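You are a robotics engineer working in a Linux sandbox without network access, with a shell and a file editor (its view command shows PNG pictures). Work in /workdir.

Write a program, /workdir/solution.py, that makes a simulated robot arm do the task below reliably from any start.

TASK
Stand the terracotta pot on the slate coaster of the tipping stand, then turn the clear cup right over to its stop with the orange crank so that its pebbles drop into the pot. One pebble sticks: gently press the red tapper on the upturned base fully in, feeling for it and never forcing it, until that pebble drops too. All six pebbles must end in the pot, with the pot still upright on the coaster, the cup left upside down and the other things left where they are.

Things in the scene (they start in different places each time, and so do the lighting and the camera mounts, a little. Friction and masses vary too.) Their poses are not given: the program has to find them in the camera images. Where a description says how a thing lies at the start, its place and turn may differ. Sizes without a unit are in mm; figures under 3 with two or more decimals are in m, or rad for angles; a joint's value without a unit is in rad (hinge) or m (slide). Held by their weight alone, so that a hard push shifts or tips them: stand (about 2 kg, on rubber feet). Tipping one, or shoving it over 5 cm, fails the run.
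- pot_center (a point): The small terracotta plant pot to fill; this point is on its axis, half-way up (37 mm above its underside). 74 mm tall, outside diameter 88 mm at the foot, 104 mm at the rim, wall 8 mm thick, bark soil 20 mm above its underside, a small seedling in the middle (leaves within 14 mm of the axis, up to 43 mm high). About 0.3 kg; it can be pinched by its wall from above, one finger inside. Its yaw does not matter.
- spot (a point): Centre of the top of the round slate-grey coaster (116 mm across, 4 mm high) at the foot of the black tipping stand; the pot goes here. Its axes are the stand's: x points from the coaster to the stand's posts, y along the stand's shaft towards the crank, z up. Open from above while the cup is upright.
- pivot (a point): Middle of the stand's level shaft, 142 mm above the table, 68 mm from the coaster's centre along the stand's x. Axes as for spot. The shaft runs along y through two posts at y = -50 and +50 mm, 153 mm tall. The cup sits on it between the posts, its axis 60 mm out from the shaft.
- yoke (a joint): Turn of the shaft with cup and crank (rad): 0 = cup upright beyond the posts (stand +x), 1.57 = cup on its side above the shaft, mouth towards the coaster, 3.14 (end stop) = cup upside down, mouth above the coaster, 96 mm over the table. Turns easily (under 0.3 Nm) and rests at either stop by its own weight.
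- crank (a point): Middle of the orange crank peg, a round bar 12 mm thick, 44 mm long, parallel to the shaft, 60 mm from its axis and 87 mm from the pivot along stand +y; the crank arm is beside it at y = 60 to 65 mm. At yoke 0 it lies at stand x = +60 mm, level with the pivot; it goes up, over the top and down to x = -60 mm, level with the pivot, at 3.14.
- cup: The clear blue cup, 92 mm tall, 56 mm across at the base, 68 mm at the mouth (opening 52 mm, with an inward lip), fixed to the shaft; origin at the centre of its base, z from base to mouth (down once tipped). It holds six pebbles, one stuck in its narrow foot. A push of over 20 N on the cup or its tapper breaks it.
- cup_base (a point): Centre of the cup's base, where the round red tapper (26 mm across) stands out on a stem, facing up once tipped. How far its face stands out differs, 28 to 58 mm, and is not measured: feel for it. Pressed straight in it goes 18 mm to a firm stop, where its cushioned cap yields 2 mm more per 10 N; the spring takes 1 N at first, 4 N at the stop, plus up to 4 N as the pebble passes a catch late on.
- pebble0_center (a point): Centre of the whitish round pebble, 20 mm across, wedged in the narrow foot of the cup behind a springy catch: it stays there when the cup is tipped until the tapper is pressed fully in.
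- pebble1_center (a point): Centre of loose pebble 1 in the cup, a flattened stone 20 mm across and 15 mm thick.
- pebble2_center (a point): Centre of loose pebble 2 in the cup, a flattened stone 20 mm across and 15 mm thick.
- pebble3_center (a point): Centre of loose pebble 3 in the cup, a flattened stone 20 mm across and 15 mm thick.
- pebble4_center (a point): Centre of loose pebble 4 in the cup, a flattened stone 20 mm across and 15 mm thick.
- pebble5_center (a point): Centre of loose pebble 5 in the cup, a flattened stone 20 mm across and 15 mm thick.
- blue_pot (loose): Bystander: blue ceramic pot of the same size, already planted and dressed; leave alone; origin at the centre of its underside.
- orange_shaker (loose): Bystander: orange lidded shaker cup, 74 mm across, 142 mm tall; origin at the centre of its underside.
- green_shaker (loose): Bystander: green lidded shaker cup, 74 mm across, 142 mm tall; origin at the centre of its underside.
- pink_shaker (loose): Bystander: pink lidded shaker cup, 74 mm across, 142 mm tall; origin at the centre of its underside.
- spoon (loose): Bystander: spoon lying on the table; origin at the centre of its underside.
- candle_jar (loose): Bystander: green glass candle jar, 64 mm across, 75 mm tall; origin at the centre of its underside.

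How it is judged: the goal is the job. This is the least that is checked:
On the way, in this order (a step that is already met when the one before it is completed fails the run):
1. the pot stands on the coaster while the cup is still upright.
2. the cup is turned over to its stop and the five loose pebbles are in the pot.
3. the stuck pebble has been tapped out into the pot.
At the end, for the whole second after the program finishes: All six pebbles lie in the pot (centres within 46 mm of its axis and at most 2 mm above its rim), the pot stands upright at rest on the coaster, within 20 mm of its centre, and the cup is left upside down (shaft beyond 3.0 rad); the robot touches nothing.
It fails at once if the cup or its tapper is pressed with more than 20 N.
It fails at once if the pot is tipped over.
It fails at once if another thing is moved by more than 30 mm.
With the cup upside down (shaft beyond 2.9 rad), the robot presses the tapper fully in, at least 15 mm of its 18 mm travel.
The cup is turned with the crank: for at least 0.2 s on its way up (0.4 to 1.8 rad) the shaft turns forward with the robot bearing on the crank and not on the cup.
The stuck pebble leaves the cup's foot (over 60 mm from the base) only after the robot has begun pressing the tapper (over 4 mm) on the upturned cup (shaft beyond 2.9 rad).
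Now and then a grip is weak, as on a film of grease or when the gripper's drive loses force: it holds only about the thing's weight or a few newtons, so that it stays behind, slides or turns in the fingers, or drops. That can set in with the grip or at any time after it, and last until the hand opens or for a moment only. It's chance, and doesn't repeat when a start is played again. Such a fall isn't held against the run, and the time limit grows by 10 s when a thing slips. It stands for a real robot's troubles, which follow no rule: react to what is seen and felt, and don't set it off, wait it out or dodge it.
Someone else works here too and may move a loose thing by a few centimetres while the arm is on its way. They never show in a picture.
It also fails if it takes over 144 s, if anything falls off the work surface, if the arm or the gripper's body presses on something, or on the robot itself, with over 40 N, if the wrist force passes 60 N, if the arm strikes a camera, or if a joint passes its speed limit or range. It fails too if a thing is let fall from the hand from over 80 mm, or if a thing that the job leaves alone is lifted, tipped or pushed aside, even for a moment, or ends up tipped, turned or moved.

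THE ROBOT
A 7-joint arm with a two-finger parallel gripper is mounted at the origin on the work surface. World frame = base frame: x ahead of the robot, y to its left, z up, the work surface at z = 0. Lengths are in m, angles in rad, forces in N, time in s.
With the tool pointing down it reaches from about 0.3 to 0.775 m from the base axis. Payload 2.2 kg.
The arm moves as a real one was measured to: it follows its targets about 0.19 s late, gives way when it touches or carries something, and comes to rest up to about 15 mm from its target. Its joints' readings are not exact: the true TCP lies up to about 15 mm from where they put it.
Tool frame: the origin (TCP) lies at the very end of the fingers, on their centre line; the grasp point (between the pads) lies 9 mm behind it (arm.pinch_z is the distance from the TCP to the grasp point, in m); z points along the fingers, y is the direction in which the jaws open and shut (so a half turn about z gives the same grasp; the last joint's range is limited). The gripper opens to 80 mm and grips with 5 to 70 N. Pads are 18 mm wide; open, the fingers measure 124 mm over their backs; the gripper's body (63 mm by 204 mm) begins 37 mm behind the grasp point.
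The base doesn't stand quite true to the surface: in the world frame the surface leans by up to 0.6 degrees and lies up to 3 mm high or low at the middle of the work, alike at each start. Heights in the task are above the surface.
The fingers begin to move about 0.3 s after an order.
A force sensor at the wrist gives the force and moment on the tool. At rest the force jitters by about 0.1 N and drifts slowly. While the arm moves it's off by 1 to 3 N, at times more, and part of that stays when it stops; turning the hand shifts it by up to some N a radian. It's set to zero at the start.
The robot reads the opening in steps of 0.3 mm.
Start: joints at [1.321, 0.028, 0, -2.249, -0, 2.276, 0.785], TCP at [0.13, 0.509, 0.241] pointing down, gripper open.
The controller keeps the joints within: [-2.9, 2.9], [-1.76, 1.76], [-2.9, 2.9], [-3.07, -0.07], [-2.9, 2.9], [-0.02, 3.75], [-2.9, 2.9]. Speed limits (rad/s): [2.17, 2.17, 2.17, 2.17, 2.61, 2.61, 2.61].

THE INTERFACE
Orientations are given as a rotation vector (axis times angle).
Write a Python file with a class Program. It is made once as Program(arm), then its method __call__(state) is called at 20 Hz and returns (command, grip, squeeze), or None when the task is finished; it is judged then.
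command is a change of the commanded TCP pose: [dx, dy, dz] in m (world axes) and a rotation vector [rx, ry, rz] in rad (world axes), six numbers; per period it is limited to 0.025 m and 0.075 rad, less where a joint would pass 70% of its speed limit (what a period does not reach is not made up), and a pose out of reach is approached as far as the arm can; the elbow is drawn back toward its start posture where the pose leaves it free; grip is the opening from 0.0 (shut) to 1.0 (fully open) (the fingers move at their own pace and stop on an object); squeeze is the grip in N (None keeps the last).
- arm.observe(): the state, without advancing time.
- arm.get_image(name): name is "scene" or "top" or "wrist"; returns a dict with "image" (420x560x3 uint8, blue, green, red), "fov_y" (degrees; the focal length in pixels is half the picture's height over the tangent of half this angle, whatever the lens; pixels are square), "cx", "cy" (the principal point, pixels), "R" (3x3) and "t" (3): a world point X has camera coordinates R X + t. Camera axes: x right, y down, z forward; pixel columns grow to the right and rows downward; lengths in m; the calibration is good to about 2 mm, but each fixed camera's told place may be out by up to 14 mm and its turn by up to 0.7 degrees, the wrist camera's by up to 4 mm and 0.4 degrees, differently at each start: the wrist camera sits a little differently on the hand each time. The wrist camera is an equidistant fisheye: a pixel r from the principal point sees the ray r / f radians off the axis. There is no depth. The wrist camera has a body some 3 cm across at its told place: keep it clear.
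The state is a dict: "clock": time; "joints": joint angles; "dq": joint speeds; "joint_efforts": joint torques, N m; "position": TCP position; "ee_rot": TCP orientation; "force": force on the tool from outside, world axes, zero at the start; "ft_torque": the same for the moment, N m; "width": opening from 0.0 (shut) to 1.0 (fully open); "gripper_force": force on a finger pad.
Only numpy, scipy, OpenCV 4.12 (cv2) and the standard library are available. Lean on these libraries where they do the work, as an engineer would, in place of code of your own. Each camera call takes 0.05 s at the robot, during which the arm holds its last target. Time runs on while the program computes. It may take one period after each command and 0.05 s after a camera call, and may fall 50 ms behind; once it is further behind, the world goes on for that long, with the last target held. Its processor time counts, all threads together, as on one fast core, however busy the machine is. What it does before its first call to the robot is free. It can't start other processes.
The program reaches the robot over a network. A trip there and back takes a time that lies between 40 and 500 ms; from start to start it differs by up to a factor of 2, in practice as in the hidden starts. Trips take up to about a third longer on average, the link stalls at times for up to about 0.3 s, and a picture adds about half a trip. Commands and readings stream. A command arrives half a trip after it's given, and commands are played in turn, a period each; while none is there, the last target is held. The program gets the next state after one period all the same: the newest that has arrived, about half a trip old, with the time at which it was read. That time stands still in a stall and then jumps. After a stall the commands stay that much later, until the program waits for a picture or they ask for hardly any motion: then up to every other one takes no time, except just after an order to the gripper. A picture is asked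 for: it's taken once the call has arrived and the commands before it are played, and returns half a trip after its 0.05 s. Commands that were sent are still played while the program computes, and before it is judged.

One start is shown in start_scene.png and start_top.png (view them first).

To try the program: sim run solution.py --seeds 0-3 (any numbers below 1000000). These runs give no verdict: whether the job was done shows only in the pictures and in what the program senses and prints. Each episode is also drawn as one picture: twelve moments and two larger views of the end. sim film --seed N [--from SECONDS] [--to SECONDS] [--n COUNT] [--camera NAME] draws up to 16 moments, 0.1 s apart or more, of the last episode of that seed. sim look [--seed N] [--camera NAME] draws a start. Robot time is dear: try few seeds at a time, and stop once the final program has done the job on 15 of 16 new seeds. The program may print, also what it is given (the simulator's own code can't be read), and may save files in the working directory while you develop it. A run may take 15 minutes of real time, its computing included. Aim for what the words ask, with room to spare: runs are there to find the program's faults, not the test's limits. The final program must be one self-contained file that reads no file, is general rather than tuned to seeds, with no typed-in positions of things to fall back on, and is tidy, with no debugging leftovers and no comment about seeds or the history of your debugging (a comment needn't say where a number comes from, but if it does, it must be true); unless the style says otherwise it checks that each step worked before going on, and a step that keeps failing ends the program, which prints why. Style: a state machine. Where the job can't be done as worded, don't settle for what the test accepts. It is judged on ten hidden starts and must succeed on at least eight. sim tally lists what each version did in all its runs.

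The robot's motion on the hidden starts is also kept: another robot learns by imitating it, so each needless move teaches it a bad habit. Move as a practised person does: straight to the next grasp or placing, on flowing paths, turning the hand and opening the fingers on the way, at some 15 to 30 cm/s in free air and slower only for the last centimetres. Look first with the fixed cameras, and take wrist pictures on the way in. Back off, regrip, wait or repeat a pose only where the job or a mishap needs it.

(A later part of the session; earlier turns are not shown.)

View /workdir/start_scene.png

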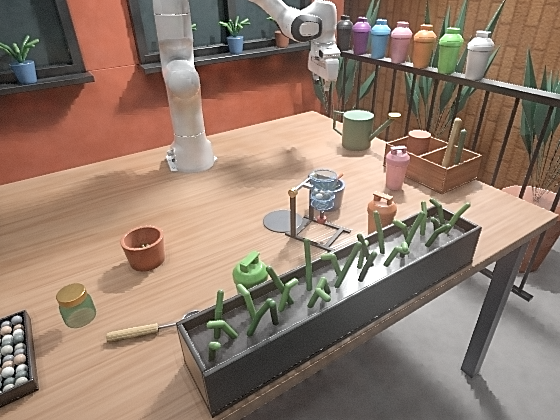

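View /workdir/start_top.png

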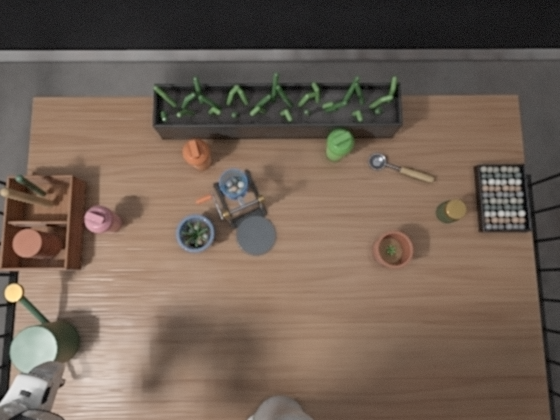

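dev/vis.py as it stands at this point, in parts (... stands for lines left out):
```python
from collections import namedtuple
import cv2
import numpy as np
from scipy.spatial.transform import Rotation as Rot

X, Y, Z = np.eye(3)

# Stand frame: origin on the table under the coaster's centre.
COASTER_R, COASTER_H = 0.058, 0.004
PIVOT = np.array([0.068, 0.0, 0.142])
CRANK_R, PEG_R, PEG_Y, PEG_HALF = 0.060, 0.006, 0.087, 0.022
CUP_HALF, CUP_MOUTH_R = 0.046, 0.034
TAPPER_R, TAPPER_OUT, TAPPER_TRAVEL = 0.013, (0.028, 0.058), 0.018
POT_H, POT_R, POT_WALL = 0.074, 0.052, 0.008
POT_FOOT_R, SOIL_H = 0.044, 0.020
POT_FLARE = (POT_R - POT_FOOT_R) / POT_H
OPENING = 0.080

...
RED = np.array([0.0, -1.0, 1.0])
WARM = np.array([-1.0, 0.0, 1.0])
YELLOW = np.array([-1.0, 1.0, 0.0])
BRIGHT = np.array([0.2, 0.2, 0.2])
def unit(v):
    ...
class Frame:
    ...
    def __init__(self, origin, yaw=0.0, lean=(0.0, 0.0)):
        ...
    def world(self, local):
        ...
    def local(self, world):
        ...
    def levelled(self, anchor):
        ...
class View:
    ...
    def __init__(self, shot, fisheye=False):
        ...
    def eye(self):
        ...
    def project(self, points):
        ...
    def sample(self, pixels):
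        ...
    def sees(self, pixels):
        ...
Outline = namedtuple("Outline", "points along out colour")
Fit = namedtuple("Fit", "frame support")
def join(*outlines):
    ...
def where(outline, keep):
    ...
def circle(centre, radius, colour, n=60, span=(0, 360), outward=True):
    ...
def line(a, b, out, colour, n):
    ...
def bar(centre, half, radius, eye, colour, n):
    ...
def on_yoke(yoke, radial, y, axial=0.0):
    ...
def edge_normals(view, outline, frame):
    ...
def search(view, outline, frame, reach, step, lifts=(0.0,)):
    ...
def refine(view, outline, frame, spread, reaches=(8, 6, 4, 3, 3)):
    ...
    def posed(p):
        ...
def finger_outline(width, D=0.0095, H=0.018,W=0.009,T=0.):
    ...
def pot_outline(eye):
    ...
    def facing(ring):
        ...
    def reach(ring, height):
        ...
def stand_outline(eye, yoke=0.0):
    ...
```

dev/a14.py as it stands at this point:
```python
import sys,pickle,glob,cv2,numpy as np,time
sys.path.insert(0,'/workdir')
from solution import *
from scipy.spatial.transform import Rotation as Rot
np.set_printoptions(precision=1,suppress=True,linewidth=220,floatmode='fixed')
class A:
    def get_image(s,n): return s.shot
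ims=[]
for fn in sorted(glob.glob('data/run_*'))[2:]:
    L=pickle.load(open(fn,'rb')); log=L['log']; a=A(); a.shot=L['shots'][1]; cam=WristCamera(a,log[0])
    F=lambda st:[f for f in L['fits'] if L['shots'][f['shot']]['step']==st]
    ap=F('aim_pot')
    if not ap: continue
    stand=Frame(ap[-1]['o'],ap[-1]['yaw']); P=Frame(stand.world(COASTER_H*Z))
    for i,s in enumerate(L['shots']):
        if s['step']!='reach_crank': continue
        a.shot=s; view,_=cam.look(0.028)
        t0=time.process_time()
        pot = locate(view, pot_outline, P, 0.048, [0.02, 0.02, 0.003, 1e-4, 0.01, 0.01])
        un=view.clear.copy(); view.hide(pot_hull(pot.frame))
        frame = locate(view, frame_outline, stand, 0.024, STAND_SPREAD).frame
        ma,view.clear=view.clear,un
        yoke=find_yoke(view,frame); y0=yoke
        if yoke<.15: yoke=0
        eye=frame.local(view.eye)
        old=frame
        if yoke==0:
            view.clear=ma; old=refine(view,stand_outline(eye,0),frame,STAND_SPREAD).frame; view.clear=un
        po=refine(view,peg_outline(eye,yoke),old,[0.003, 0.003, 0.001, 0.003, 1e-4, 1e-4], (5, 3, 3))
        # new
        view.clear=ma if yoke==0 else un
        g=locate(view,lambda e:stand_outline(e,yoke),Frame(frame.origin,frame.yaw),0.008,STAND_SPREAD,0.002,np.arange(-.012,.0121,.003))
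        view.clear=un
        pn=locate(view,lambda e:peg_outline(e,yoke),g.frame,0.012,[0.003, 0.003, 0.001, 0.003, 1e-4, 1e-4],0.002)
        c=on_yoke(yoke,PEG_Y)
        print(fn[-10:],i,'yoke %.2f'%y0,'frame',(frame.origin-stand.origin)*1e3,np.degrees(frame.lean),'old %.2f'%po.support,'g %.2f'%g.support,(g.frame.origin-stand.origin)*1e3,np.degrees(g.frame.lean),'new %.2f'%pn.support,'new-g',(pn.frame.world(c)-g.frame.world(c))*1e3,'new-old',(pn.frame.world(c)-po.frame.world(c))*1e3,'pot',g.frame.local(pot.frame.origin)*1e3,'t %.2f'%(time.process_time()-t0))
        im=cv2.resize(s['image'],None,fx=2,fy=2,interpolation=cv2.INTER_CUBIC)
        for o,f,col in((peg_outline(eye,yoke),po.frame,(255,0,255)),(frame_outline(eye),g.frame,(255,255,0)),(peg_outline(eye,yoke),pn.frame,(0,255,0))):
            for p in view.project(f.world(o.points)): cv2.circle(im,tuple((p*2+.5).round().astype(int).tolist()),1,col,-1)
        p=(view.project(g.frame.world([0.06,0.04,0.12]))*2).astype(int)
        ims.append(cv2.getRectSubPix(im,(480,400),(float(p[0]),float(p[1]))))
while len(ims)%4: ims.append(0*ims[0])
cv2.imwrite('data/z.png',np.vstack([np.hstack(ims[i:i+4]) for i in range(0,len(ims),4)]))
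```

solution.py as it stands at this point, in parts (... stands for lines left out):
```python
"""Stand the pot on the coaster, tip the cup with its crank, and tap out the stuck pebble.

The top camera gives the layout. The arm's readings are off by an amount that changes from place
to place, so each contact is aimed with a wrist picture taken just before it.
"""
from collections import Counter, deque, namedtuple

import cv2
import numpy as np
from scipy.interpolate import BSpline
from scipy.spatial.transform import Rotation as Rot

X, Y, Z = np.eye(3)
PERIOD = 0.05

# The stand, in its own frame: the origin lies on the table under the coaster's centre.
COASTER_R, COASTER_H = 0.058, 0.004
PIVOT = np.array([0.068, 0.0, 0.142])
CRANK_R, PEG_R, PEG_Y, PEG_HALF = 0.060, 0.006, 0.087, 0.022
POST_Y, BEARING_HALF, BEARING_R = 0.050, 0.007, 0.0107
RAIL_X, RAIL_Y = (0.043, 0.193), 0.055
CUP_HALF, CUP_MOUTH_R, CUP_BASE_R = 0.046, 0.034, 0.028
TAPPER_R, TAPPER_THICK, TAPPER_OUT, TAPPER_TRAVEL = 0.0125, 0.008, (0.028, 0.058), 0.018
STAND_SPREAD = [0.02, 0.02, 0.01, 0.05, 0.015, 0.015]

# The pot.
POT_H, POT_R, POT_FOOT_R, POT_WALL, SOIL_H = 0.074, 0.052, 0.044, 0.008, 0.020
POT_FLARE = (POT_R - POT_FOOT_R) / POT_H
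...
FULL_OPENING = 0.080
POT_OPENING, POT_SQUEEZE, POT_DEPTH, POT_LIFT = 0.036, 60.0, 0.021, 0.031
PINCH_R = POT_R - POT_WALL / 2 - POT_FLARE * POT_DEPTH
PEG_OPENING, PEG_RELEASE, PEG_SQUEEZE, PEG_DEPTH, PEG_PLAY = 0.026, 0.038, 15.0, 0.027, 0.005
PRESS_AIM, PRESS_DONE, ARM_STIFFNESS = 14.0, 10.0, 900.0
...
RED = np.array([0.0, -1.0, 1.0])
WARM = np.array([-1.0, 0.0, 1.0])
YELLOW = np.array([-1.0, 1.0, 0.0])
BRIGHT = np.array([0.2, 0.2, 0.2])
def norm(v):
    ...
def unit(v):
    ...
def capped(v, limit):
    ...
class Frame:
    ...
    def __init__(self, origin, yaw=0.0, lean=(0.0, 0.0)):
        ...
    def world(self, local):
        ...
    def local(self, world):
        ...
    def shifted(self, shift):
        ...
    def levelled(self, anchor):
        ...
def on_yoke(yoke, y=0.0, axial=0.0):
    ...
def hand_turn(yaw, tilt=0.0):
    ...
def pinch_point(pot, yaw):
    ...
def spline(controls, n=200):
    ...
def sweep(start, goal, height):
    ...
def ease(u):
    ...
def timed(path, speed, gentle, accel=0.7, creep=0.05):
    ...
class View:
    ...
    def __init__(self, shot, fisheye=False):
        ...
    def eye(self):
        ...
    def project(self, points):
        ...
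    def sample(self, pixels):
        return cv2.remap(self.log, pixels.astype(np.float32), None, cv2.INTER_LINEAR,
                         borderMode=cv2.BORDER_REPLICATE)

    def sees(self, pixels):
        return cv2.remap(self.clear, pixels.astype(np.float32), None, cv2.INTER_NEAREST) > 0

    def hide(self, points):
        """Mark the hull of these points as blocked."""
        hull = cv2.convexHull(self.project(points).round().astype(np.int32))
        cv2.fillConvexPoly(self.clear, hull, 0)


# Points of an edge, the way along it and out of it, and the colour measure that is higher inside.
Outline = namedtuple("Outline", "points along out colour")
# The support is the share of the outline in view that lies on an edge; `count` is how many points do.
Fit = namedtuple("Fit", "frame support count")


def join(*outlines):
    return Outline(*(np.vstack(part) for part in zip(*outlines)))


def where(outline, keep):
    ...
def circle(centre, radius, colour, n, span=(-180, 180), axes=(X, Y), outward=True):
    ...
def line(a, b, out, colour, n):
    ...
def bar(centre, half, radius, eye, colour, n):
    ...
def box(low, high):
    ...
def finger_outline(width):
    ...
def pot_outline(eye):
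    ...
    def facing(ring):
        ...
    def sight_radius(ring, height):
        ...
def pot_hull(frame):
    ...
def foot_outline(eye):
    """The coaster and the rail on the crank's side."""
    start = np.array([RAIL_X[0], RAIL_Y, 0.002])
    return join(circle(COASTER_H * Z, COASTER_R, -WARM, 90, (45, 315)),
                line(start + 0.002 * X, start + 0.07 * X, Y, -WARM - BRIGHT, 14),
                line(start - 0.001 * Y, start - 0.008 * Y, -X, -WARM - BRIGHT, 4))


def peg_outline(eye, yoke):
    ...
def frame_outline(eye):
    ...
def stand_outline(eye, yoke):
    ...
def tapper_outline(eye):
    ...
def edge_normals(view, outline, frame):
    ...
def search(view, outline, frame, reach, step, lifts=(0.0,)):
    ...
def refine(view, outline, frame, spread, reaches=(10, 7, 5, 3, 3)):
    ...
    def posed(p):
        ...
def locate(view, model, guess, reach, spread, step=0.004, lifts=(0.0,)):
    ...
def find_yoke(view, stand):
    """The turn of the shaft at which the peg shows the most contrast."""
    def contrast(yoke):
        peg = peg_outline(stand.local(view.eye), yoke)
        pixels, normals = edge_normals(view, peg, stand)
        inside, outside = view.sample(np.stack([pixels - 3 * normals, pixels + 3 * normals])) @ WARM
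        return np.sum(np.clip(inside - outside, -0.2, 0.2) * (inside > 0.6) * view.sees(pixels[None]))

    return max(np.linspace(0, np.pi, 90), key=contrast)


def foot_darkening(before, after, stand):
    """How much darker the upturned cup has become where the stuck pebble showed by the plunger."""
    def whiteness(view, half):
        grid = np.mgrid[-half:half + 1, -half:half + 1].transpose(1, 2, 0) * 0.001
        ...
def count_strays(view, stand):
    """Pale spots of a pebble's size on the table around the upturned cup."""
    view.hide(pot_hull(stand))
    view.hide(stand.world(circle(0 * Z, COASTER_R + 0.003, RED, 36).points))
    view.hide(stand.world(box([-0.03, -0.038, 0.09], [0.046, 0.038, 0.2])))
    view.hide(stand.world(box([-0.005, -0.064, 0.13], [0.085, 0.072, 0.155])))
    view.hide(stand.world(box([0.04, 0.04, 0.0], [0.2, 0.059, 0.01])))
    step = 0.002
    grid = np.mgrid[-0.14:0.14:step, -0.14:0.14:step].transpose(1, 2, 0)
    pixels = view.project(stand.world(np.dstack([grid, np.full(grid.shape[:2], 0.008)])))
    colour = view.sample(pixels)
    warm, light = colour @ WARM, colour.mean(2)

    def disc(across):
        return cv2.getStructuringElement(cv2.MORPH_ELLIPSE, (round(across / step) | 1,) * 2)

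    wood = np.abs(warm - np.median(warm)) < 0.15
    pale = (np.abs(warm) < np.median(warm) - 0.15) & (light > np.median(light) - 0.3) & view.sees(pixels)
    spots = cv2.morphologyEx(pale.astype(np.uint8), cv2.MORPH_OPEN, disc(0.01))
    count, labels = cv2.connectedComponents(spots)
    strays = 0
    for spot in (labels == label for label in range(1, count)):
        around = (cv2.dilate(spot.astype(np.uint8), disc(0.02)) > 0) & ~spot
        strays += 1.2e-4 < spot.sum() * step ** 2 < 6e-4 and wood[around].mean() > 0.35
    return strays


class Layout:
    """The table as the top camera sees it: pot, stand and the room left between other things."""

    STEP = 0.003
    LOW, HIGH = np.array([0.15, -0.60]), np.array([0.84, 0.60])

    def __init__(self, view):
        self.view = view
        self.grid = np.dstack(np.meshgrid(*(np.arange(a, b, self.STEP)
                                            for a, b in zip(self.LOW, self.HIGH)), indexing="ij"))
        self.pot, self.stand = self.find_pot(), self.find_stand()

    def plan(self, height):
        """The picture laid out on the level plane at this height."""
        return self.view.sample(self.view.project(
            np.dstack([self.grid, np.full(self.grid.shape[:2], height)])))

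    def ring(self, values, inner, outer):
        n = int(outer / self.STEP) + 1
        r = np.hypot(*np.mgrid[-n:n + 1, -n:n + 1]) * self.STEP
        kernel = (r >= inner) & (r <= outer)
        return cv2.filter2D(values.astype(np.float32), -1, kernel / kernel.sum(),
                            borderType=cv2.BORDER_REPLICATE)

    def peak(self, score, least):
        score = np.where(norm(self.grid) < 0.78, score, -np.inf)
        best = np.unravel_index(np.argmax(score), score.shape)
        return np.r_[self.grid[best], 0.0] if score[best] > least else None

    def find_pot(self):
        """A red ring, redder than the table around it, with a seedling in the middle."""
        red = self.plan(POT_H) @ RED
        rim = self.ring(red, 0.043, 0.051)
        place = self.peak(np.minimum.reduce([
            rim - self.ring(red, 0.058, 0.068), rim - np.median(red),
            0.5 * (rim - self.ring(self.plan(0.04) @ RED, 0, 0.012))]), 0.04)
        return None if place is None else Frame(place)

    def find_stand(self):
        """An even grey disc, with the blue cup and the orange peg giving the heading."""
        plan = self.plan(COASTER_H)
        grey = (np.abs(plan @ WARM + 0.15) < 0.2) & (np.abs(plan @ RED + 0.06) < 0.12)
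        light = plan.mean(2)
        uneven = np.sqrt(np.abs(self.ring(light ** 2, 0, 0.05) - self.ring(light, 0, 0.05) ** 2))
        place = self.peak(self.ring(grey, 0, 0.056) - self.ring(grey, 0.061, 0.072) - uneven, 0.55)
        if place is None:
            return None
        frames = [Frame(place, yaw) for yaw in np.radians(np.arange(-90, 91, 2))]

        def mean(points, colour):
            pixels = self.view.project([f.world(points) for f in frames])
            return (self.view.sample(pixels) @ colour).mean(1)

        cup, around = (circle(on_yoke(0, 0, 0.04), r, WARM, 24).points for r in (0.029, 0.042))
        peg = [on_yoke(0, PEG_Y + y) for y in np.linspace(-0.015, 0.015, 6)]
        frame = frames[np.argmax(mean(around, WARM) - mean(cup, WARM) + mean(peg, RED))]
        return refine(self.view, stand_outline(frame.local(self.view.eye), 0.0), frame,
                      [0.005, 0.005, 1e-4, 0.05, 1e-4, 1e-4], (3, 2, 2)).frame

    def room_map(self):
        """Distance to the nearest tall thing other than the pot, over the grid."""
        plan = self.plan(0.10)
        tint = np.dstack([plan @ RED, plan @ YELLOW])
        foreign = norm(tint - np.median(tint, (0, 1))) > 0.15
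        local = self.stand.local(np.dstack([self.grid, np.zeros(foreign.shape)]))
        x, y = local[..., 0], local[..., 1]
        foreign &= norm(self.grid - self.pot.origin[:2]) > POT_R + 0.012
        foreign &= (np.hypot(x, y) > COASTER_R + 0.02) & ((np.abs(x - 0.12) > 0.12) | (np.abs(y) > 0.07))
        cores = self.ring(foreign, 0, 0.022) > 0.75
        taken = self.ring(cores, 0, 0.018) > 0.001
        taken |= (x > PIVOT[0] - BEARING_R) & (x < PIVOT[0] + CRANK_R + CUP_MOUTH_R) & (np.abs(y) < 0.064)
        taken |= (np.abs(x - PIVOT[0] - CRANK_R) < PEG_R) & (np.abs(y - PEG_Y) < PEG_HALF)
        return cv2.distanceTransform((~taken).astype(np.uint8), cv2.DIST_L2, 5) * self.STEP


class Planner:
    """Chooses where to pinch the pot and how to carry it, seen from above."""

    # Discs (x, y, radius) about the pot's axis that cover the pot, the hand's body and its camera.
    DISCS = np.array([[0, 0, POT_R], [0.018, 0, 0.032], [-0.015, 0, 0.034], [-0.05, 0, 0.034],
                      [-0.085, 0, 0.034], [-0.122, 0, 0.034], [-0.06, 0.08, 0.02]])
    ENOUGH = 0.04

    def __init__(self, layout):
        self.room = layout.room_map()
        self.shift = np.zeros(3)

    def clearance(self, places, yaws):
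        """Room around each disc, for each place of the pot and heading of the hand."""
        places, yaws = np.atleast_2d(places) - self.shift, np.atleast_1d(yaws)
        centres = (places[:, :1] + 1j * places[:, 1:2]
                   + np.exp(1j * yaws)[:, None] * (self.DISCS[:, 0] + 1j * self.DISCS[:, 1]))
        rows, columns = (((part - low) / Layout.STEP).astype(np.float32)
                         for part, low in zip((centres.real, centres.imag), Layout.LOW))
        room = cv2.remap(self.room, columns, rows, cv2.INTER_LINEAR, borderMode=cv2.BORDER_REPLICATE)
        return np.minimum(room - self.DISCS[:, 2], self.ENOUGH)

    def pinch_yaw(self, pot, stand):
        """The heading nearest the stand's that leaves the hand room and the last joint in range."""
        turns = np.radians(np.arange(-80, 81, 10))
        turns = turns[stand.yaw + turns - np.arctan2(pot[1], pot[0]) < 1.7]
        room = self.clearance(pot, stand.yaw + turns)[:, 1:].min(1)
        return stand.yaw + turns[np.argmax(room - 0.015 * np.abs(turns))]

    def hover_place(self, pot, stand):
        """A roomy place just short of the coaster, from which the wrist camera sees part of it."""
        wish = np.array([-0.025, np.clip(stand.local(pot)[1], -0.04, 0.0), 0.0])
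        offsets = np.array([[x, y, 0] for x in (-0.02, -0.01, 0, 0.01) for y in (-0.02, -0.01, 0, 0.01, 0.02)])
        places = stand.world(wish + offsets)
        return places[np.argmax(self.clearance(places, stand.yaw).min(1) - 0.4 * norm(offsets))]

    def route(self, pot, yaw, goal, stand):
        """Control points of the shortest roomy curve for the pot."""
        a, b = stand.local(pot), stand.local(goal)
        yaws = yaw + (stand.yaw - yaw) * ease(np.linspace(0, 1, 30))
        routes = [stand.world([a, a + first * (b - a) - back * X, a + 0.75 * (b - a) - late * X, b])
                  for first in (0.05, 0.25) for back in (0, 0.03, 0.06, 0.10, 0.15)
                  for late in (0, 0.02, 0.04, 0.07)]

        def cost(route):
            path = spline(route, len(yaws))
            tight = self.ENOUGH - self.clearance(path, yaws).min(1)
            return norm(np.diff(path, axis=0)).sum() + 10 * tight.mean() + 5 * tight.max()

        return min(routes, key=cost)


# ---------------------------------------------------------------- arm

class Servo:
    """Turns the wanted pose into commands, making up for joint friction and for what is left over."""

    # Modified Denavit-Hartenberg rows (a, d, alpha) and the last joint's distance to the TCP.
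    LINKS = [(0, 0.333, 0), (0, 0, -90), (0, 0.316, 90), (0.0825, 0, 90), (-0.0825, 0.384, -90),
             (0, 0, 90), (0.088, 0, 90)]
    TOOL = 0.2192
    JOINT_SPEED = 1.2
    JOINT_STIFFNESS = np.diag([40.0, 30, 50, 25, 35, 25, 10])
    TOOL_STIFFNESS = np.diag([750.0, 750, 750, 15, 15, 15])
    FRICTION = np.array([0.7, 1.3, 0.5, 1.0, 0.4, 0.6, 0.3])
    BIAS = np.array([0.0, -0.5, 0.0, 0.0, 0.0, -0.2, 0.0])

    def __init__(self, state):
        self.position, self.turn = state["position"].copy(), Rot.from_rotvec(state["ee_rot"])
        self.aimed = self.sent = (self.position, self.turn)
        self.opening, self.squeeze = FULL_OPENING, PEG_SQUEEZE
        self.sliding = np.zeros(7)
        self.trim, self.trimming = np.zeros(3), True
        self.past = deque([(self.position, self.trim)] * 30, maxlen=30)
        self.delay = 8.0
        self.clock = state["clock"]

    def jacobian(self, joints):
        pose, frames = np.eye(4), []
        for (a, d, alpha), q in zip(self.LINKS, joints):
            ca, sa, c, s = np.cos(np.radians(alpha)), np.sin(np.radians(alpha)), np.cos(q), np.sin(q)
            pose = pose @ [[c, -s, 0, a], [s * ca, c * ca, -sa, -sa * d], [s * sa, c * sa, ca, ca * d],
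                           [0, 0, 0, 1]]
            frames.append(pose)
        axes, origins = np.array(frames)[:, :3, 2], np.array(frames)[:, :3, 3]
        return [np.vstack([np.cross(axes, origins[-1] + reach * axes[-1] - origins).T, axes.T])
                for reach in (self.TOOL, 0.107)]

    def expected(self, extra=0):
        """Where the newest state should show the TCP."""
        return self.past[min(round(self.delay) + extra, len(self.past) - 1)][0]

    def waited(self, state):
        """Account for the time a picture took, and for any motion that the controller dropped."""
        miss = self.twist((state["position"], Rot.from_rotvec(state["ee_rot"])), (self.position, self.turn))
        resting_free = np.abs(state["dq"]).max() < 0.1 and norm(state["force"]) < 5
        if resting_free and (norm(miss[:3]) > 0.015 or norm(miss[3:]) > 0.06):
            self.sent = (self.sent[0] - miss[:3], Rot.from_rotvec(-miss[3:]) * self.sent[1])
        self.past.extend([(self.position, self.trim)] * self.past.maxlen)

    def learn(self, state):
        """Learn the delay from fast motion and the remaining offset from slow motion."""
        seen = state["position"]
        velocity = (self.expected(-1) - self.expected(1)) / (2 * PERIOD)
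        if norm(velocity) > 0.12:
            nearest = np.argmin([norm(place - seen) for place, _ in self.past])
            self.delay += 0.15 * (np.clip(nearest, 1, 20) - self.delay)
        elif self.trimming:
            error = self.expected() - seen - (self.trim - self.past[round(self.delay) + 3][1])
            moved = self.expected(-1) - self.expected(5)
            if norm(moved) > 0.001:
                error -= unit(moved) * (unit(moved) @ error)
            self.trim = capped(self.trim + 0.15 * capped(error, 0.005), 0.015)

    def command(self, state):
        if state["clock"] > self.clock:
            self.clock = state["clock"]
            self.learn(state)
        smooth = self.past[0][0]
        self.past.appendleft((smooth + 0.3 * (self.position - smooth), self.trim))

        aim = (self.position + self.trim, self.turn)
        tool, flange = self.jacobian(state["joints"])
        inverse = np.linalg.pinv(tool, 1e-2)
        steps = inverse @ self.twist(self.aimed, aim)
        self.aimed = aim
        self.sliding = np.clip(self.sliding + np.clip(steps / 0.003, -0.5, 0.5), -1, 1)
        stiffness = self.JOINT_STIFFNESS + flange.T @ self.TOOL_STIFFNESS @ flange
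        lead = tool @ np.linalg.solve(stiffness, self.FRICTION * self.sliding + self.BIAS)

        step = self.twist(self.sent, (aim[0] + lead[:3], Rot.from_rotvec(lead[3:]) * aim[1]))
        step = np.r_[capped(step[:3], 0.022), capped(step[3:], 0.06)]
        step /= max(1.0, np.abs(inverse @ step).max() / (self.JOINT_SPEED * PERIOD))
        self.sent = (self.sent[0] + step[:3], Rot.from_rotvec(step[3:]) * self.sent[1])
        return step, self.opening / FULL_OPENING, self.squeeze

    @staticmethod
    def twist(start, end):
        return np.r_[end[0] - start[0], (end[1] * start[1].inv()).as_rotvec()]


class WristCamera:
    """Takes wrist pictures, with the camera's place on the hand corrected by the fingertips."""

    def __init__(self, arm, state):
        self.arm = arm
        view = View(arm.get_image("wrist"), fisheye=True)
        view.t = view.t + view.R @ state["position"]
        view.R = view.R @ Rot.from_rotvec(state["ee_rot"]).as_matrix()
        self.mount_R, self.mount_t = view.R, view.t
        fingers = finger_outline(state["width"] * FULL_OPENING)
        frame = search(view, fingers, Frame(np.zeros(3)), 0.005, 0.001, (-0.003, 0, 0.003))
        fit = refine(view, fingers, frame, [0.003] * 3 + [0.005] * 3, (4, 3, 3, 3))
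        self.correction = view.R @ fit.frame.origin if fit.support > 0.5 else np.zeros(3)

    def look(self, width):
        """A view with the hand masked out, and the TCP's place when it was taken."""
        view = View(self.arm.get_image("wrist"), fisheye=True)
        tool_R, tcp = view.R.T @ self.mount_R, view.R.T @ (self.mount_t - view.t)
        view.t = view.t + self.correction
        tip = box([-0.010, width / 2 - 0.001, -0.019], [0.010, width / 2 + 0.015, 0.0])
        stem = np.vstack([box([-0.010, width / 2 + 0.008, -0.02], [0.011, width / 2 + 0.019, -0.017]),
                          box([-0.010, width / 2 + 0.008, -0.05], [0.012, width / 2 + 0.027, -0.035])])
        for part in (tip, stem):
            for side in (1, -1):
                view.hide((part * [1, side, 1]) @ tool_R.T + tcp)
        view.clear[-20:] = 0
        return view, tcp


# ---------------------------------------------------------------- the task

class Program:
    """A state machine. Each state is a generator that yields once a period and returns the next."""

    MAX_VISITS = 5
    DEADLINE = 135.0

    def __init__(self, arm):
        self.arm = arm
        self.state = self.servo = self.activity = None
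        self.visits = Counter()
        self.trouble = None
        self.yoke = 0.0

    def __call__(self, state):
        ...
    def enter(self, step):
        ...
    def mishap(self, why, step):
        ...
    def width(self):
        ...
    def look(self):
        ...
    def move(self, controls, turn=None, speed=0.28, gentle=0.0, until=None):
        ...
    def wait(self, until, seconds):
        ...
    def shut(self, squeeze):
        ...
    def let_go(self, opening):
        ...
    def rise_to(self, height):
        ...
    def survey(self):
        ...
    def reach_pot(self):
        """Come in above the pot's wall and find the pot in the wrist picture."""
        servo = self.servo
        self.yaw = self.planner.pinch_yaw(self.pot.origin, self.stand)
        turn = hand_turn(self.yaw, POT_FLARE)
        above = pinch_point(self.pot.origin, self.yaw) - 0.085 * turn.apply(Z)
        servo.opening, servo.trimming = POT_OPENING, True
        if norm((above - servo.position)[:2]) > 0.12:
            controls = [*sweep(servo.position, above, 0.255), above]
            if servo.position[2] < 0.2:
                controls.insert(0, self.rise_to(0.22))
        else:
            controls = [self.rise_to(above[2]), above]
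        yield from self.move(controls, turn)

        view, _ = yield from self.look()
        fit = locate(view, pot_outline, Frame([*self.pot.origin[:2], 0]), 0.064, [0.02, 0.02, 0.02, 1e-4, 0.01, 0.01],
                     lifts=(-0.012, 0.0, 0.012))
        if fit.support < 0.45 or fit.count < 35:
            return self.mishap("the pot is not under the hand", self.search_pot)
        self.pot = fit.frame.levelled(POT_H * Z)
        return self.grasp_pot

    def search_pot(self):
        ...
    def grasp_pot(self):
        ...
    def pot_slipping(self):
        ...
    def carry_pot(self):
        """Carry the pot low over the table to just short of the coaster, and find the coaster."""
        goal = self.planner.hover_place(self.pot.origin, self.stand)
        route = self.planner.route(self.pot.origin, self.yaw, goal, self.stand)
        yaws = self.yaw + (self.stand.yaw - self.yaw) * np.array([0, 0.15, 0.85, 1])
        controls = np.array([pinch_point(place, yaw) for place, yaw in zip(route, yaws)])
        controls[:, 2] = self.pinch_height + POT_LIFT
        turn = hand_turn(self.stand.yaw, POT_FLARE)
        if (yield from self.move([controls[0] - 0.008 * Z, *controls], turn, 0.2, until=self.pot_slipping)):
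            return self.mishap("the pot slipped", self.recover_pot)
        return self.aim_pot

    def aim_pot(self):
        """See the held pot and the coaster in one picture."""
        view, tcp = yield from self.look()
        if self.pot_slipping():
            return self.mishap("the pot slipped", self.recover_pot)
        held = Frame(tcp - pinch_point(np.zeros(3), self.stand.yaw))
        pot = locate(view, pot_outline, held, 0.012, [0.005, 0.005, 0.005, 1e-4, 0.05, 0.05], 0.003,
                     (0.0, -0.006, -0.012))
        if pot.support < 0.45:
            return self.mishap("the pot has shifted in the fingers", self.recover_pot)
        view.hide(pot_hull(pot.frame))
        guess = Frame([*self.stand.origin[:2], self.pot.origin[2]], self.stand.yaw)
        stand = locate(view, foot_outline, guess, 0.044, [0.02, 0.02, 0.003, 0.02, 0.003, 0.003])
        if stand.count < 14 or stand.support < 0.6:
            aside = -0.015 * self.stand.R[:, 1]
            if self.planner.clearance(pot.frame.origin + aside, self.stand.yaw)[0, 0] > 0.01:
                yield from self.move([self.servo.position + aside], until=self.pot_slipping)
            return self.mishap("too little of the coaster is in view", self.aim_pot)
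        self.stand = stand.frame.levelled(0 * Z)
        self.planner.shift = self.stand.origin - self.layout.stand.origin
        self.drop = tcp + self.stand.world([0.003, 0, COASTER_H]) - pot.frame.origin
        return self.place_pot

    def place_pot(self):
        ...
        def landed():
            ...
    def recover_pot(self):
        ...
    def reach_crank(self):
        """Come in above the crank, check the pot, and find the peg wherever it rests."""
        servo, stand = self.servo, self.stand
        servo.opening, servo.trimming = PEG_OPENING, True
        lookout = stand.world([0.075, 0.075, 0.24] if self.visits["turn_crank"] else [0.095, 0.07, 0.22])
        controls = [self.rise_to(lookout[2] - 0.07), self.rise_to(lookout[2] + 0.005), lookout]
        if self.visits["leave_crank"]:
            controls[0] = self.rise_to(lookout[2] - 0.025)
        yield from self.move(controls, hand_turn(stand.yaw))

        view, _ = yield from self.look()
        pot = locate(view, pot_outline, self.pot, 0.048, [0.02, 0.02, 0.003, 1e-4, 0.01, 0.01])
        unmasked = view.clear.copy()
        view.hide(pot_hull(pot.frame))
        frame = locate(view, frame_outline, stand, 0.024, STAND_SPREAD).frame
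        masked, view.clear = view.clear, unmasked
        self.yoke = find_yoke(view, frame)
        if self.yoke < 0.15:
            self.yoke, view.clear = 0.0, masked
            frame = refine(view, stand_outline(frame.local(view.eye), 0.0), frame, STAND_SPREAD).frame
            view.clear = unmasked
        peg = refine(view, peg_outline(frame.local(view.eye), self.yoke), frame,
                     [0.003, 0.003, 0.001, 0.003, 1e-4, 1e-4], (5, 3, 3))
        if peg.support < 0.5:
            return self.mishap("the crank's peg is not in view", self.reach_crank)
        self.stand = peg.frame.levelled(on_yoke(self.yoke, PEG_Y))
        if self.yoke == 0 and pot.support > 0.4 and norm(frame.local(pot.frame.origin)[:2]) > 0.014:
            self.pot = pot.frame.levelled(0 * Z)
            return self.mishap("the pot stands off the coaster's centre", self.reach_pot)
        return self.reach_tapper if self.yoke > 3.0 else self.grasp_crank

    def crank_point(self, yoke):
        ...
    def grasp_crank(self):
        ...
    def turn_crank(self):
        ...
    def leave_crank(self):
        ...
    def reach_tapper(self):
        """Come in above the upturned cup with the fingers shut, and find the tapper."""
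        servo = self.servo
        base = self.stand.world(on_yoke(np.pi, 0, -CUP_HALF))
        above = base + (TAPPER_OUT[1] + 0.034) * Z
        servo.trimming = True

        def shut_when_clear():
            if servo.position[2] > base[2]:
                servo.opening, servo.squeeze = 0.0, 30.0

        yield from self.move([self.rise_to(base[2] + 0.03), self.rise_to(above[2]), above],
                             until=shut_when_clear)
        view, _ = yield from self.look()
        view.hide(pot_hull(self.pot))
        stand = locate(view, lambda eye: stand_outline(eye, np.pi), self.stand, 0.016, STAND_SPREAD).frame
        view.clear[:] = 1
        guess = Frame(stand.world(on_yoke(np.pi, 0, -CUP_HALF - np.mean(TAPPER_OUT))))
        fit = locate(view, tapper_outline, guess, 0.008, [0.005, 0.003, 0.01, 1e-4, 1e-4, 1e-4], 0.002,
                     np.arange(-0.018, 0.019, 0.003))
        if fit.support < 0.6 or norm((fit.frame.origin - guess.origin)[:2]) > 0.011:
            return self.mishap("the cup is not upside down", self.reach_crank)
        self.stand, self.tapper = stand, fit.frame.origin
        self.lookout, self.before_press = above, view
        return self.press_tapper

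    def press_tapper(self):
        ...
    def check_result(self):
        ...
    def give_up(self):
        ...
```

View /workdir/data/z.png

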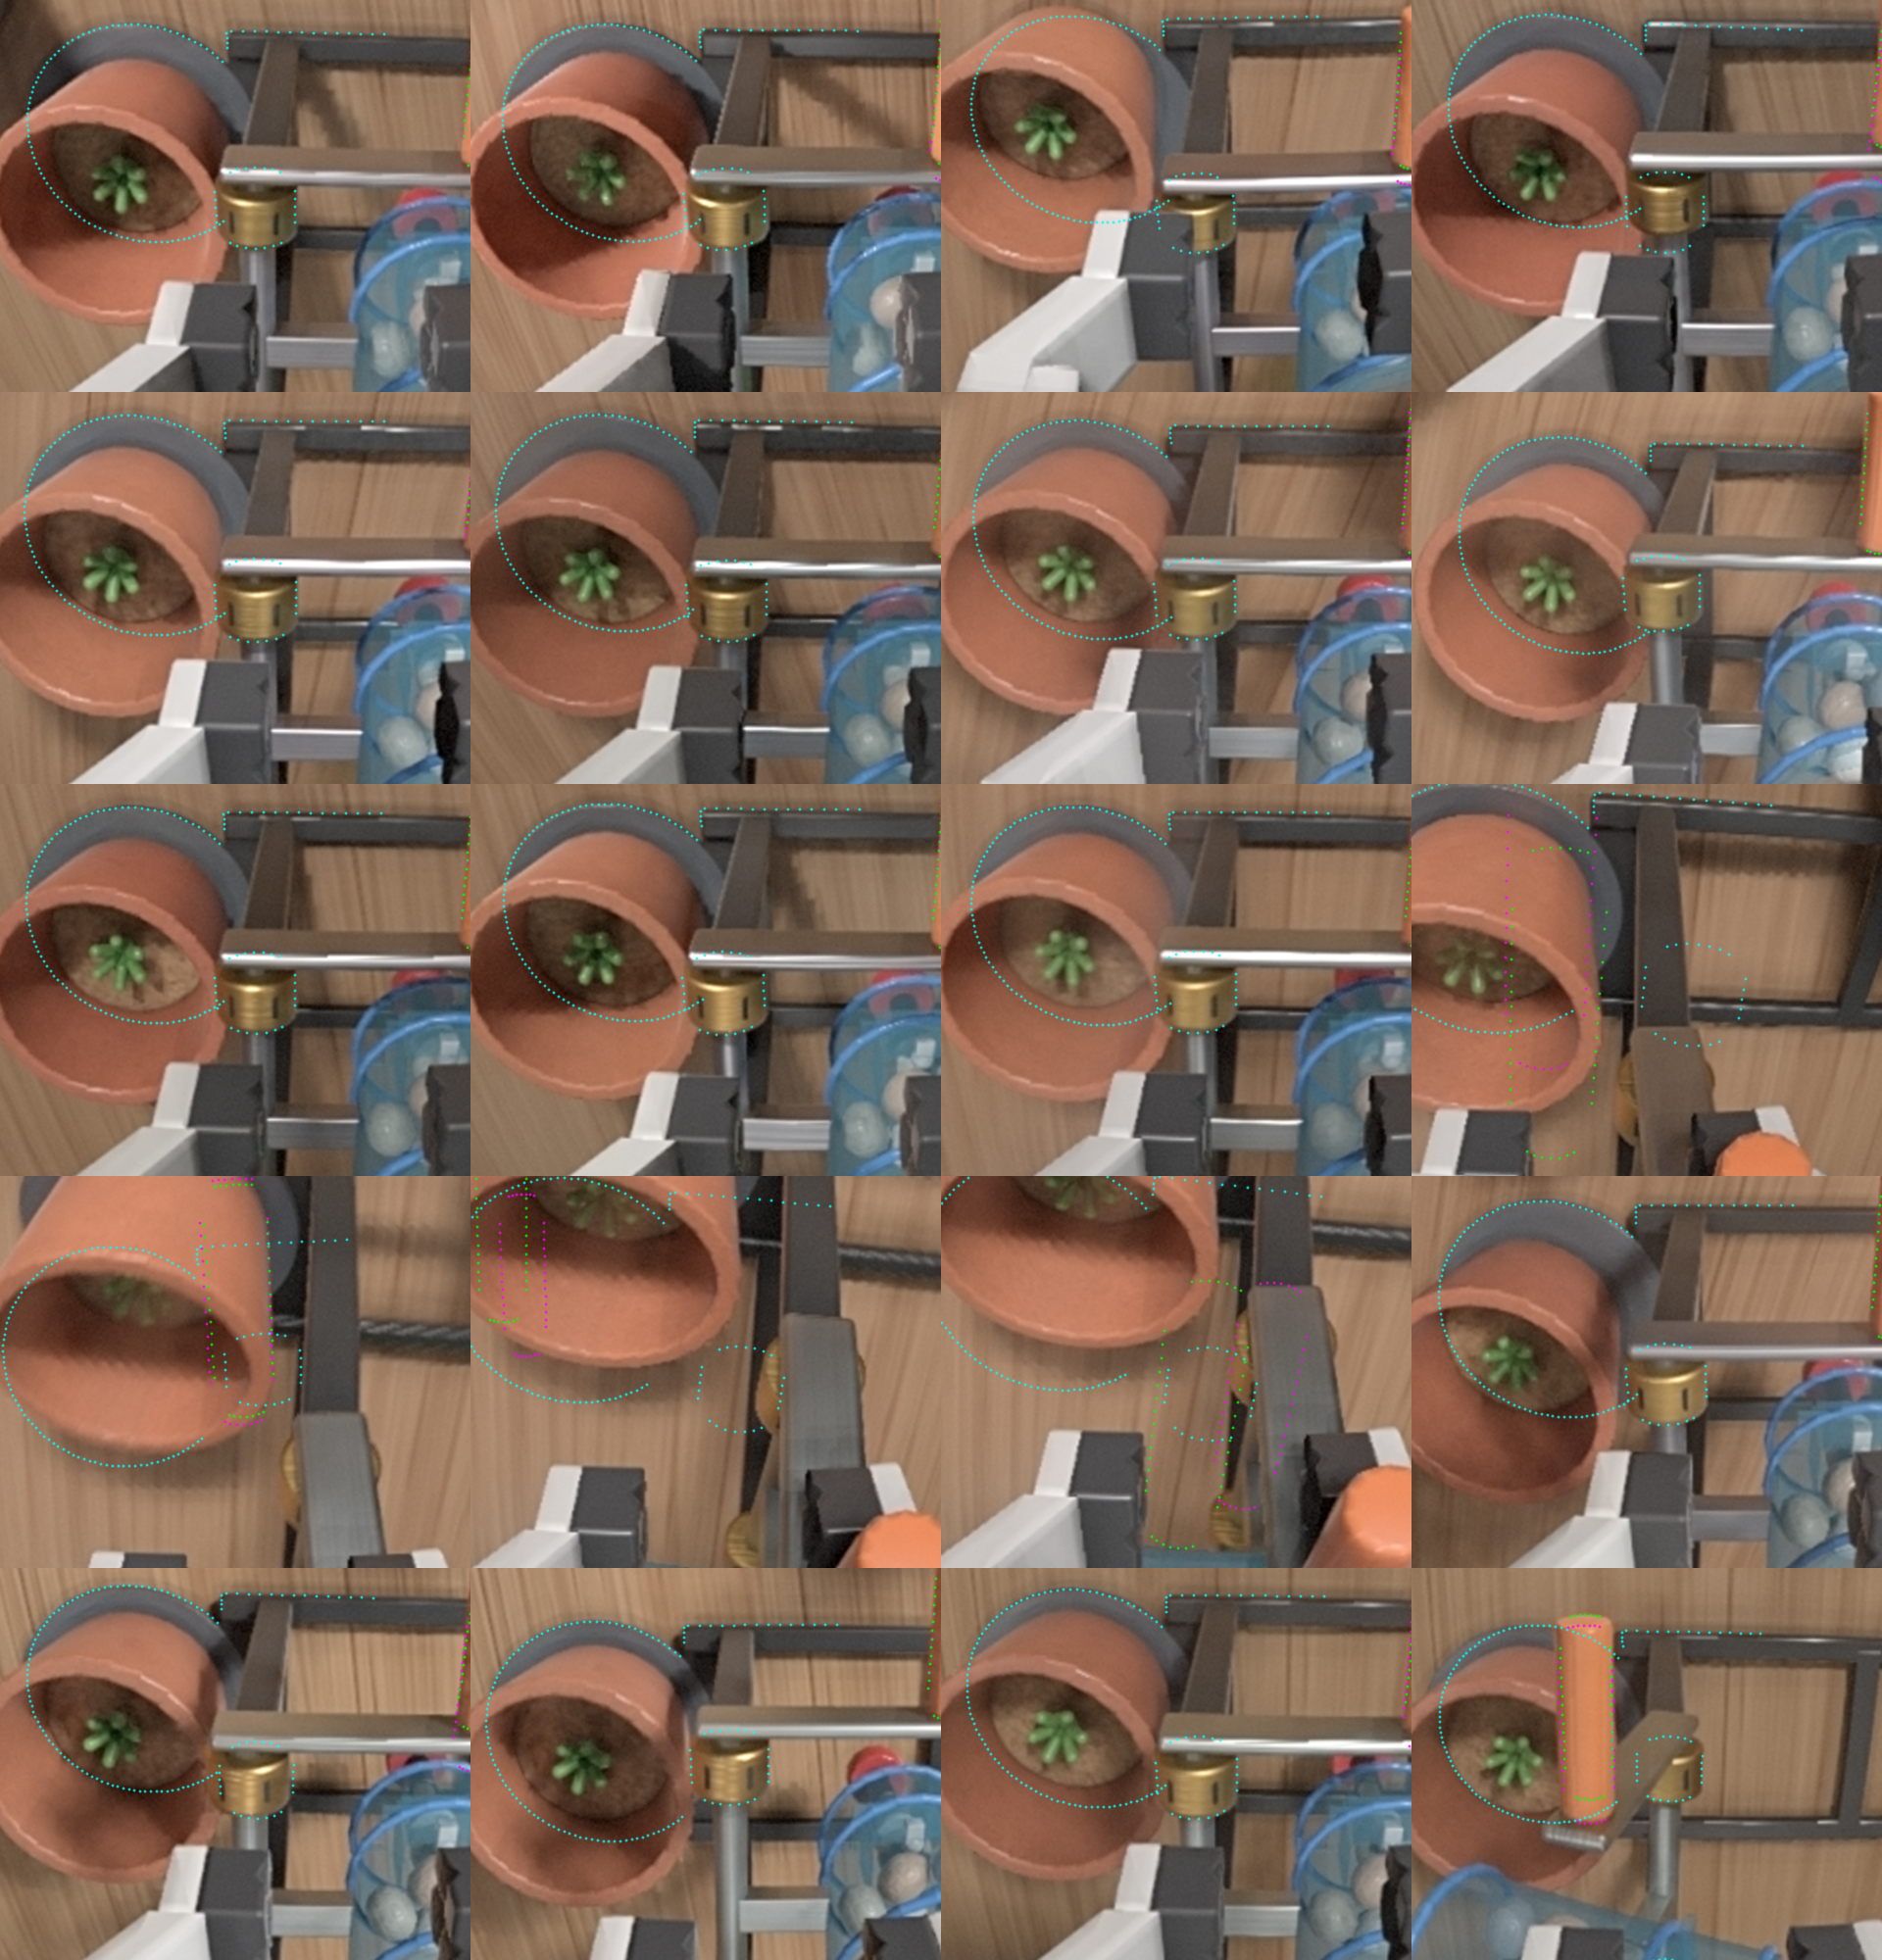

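```bash
cd /workdir && python3 - <<'E'
s=open('solution.py').read()
def rep(a,b):
    global s
    assert s.count(a)==1,a
    s=s.replace(a,b)
rep('''    """The turn of the shaft at which the peg shows the most contrast."""''','''    """The turn at which the peg shows the most contrast; near a stop, the cup's weight takes it there."""''')
rep('''    return max(np.linspace(0, np.pi, 90), key=contrast)
''','''    yoke = max(np.linspace(0, np.pi, 90), key=contrast)
    return 0.0 if yoke < 0.6 else np.pi if yoke > np.pi - 0.3 else yoke


def locate_crank(view, guess, pot):
    """The shaft's turn, the stand's frame, and a fit of the peg alone; the pot hides the coaster."""
    around_pot = view.without(pot_hull(pot))
    stand = locate(around_pot, frame_outline, guess, 0.024, [0.02, 0.02, 0.001, 0.05, 0.015, 0.015]).frame
    yoke = find_yoke(view, stand)
    if yoke == 0:
        stand = locate(around_pot, lambda eye: stand_outline(eye, yoke), stand.levelled(0 * Z), 0.008,
                       STAND_SPREAD, 0.002, np.linspace(-0.012, 0.012, 9)).frame
    peg = locate(view, lambda eye: peg_outline(eye, yoke), stand, 0.012,
                 [0.003, 0.003, 0.001, 0.003, 1e-4, 1e-4], 0.002)
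    return yoke, stand, peg
''')
rep('''    def hide(self, points):
        """Mark the hull of these points as blocked."""
        hull = cv2.convexHull(self.project(points).round().astype(np.int32))
        cv2.fillConvexPoly(self.clear, hull, 0)
''','''    def without(self, *solids):
        """This view with the hull of each set of points marked as blocked."""
        view = copy(self)
        view.clear = self.clear.copy()
        for points in solids:
            cv2.fillConvexPoly(view.clear, cv2.convexHull(self.project(points).round().astype(np.int32)), 0)
        return view
''')
rep('''namedtuple

import cv2''','''namedtuple
from copy import copy

import cv2''')
rep('''    view.hide(pot_hull(stand))
    view.hide(stand.world(circle(0 * Z, COASTER_R + 0.003, RED, 36).points))
    view.hide(stand.world(box([-0.03, -0.038, 0.09], [0.046, 0.038, 0.2])))
    view.hide(stand.world(box([-0.005, -0.064, 0.13], [0.085, 0.072, 0.155])))
    view.hide(stand.world(box([0.04, 0.04, 0.0], [0.2, 0.059, 0.01])))
''','''    coaster = circle(0 * Z, COASTER_R + 0.003, RED, 36).points
    cup = box([-0.03, -0.038, 0.09], [0.046, 0.038, 0.2])
    yoke = box([-0.005, -0.064, 0.13], [0.085, 0.072, 0.155])
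    rail = box([0.04, 0.04, 0.0], [0.2, 0.059, 0.01])
    view = view.without(pot_hull(stand), *map(stand.world, (coaster, cup, yoke, rail)))
''')
rep('''        for part in (tip, stem):
            for side in (1, -1):
                view.hide((part * [1, side, 1]) @ tool_R.T + tcp)
''','''        view = view.without(*((part * [1, side, 1]) @ tool_R.T + tcp
                              for part in (tip, stem) for side in (1, -1)))
''')
rep('''        view.hide(pot_hull(pot.frame))
        guess = Frame([*self.stand.origin[:2], self.pot.origin[2]], self.stand.yaw)
        stand = locate(view, foot_outline, guess, 0.044, [0.02, 0.02, 0.003, 0.02, 0.003, 0.003])
''','''        guess = Frame([*self.stand.origin[:2], self.pot.origin[2]], self.stand.yaw)
        stand = locate(view.without(pot_hull(pot.frame)), foot_outline, guess, 0.044,
                       [0.02, 0.02, 0.003, 0.02, 0.003, 0.003])
''')
a=s.index("        unmasked = view.clear.copy()"); b=s.index("        if peg.support < 0.5:")
s=s[:a]+"        self.yoke, stand, peg = locate_crank(view, stand, pot.frame)\n"+s[b:]
rep("norm(frame.local(pot.frame.origin)[:2]) > 0.014","norm(stand.local(pot.frame.origin)[:2]) > 0.013")
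rep("self.reach_tapper if self.yoke > 3.0 else","self.reach_tapper if self.yoke == np.pi else")
rep('''        view.hide(pot_hull(self.pot))
        stand = locate(view, lambda eye: stand_outline(eye, np.pi), self.stand, 0.016, STAND_SPREAD).frame
        view.clear[:] = 1
''','''        stand = locate(view.without(pot_hull(self.pot)), lambda eye: stand_outline(eye, np.pi), self.stand,
                       0.016, STAND_SPREAD).frame
        view.clear[:] = 1
''')
rep("MAX_VISITS = 5","MAX_VISITS = 6")
rep("RAIL_X, RAIL_Y = (0.043, 0.193), 0.055","RAIL_X, RAIL_Y = 0.043, 0.055")
rep("[RAIL_X[0], RAIL_Y","[RAIL_X, RAIL_Y")
rep("CUP_HALF, CUP_MOUTH_R, CUP_BASE_R = 0.046, 0.034, 0.028","CUP_HALF, CUP_MOUTH_R = 0.046, 0.034")
rep('''        offsets = np.array([[x, y, 0] for x in (-0.02, -0.01, 0, 0.01) for y in (-0.02, -0.01, 0, 0.01, 0.02)])
''','''        offsets = 0.01 * np.array([[x, y, 0] for x in range(-2, 2) for y in range(-2, 3)])
''')
rep('''        fit = locate(view, pot_outline, Frame([*self.pot.origin[:2], 0]), 0.064, [0.02, 0.02, 0.02, 1e-4, 0.01, 0.01],
                     lifts=(-0.012, 0.0, 0.012))''','''        fit = locate(view, pot_outline, Frame([*self.pot.origin[:2], 0]), 0.064,
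                     [0.02, 0.02, 0.02, 1e-4, 0.01, 0.01], lifts=(-0.012, 0.0, 0.012))''')
rep("to just short of the coaster, and find the coaster.","to just short of the coaster.")
rep('''        self.state = self.servo = self.activity = None
        self.visits = Counter()
        self.trouble = None
        self.yoke = 0.0
''','''        self.state = self.servo = self.camera = self.layout = self.planner = None
        self.activity, self.visits, self.trouble = None, Counter(), None
        # What has been seen and felt so far, in the arm's own readings.
        self.pot = self.stand = self.yoke = self.tapper = None
        self.yaw = self.wall = self.pinch_height = self.drop = None
        self.unloaded = self.lookout = self.before_press = self.pressed = None
''')
rep('''        def shut_when_clear():
            if servo.position[2] > base[2]:
                servo.opening, servo.squeeze = 0.0, 30.0

        yield from self.move([self.rise_to(base[2] + 0.03), self.rise_to(above[2]), above],
                             until=shut_when_clear)
''','''        for _ in self.move([self.rise_to(base[2] + 0.03), self.rise_to(above[2]), above]):
            if servo.position[2] > base[2]:
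                servo.opening, servo.squeeze = 0.0, 30.0
            yield
''')
rep('''        servo.trimming = True

        for _''','''        servo.trimming = True
        for _''')
open('solution.py','w').write(s)
E
tail -12 solution.py; awk 'length>110' solution.py
python3 - <<'E'
s=open('/workdir/dev/a14.py').read()
a=s.index("        un=view.clear"); b=s.index("        im=cv2.resize")
s=s[:a]+'''        yoke,st,pn=locate_crank(view,stand,pot.frame); c=on_yoke(yoke,PEG_Y); eye=st.local(view.eye)
        print(fn[-10:],i,'yoke %.2f'%yoke,(st.origin-stand.origin)*1e3,np.degrees(st.lean),'peg %.2f'%pn.support,(pn.frame.world(c)-st.world(c))*1e3,'pegvs',(pn.frame.world(c)-stand.world(c))*1e3,'pot',st.local(pot.frame.origin)*1e3,'t %.2f'%(time.process_time()-t0))
        stand=pn.frame.levelled(c)
'''+s[b:].replace("(peg_outline(eye,yoke),po.frame,(255,0,255)),","").replace("g.frame","st").replace("[0.06,0.04,0.12]","[0.085,0.05,0.13]")
open('/workdir/dev/a15.py','w').write(s.replace("[2:]:","[2:]:\n    if '488939' in fn: continue"))
E
python3 dev/a15.py
```

```text
        if count_strays(view, self.stand):
            print("Failed: the cup is emptied, but a pebble lies beside the pot.")
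        else:
            print("Done: the cup is upside down, its foot is empty and no pebble is seen beside the pot.")
        return None

    def give_up(self):
        """Say why, and leave the hand clear of everything."""
        print(f"Stopped: {self.trouble}")
        if self.servo.opening == 0.0:
            yield from self.let_go(PEG_OPENING)
        yield from self.move([self.rise_to(0.30)])
638227.pkl 4 yoke 0.00 [  5.5 -11.2  -0.0] [-1.0 -1.2] peg 1.00 [0.0 0.1 0.1] pegvs [  3.5 -11.0   2.1] pot [-2.0 -1.7  1.1] t 0.14
643907.pkl 4 yoke 0.00 [  2.0 -11.4   5.1] [-1.4 -0.8] peg 1.00 [-0.0  0.1  0.2] pegvs [-0.2 -7.7  5.5] pot [-1.3 -0.3 -2.1] t 0.13
696316.pkl 6 yoke 0.00 [  0.4 -10.5  13.9] [-1.4 -0.6] peg 1.00 [0.0 0.2 0.0] pegvs [-3.2 -4.8 12.5] pot [-8.5 17.8 -2.8] t 0.14
892375.pkl 4 yoke 0.00 [  0.9 -12.4   4.8] [-1.3 -0.4] peg 1.00 [0.0 0.0 0.0] pegvs [-0.7 -7.4  4.3] pot [-2.5 -2.1  0.2] t 0.13
914037.pkl 4 yoke 0.00 [ 4.4 -9.9  6.8] [-1.4 -0.7] peg 1.00 [ 0.0  0.1 -0.0] pegvs [ 2.4 -6.2  5.5] pot [-4.4 -0.3  0.4] t 0.13
919254.pkl 4 yoke 0.00 [  2.5 -11.7   2.8] [-0.9 -0.7] peg 1.00 [ 0.1 -0.0 -0.0] pegvs [ 0.8 -9.6  3.9] pot [-1.4 -2.9  0.4] t 0.12
923215.pkl 4 yoke 0.00 [ 6.4 -8.6  5.8] [-1.1 -1.1] peg 1.00 [-0.1  0.2  0.3] pegvs [ 3.1 -5.4  5.5] pot [-0.4  1.3 -0.3] t 0.14
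923215.pkl 5 yoke 0.00 [ 1.8 -3.8  0.7] [-1.3 -1.2] peg 1.00 [0.0 0.2 0.1] pegvs [-0.3 -0.9 -0.2] pot [0.2 1.7 0.1] t 0.15
208459.pkl 5 yoke 0.00 [  6.0 -13.3  -0.5] [-1.0 -1.1] peg 1.00 [ 0.1 -0.0 -0.1] pegvs [  3.1 -10.3   0.9] pot [-1.7 -0.1  1.4] t 0.13
357133.pkl 5 yoke 0.00 [  4.2 -12.1   2.8] [-1.1 -1.2] peg 1.00 [ 0.0  0.1 -0.0] pegvs [ 0.5 -7.9  4.5] pot [-2.7  1.0 -0.0] t 0.12
767357.pkl 4 yoke 0.00 [ 5.3 -9.6  3.8] [-1.0 -0.6] peg 1.00 [ 0.0  0.1 -0.0] pegvs [ 3.0 -6.1  2.6] pot [-11.3  -3.3   2.6] t 0.12
773308.pkl 4 yoke 0.00 [  1.7 -12.3   4.9] [-1.4 -0.7] peg 0.93 [0.1 0.1 0.0] pegvs [ 0.4 -9.2  4.7] pot [-0.9  3.7  1.7] t 0.14
773308.pkl 5 yoke 0.00 [ 1.0 -4.0  0.6] [-1.6 -0.7] peg 1.00 [0.1 0.2 0.1] pegvs [-0.3 -0.3  0.3] pot [-0.8  4.0  1.6] t 0.15
786090.pkl 4 yoke 0.00 [  2.2 -11.0   4.4] [-1.0 -0.7] peg 1.00 [ 0.1  0.1 -0.0] pegvs [ 0.6 -8.5  4.4] pot [-1.8  4.5  1.1] t 0.14
786090.pkl 5 yoke 1.87 [ 0.7 -4.0 -0.2] [-0.9 -0.5] peg 1.00 [0.1 2.3 0.3] pegvs [-1.6  1.9 -1.0] pot [-2.0  5.1  0.4] t 0.10
```

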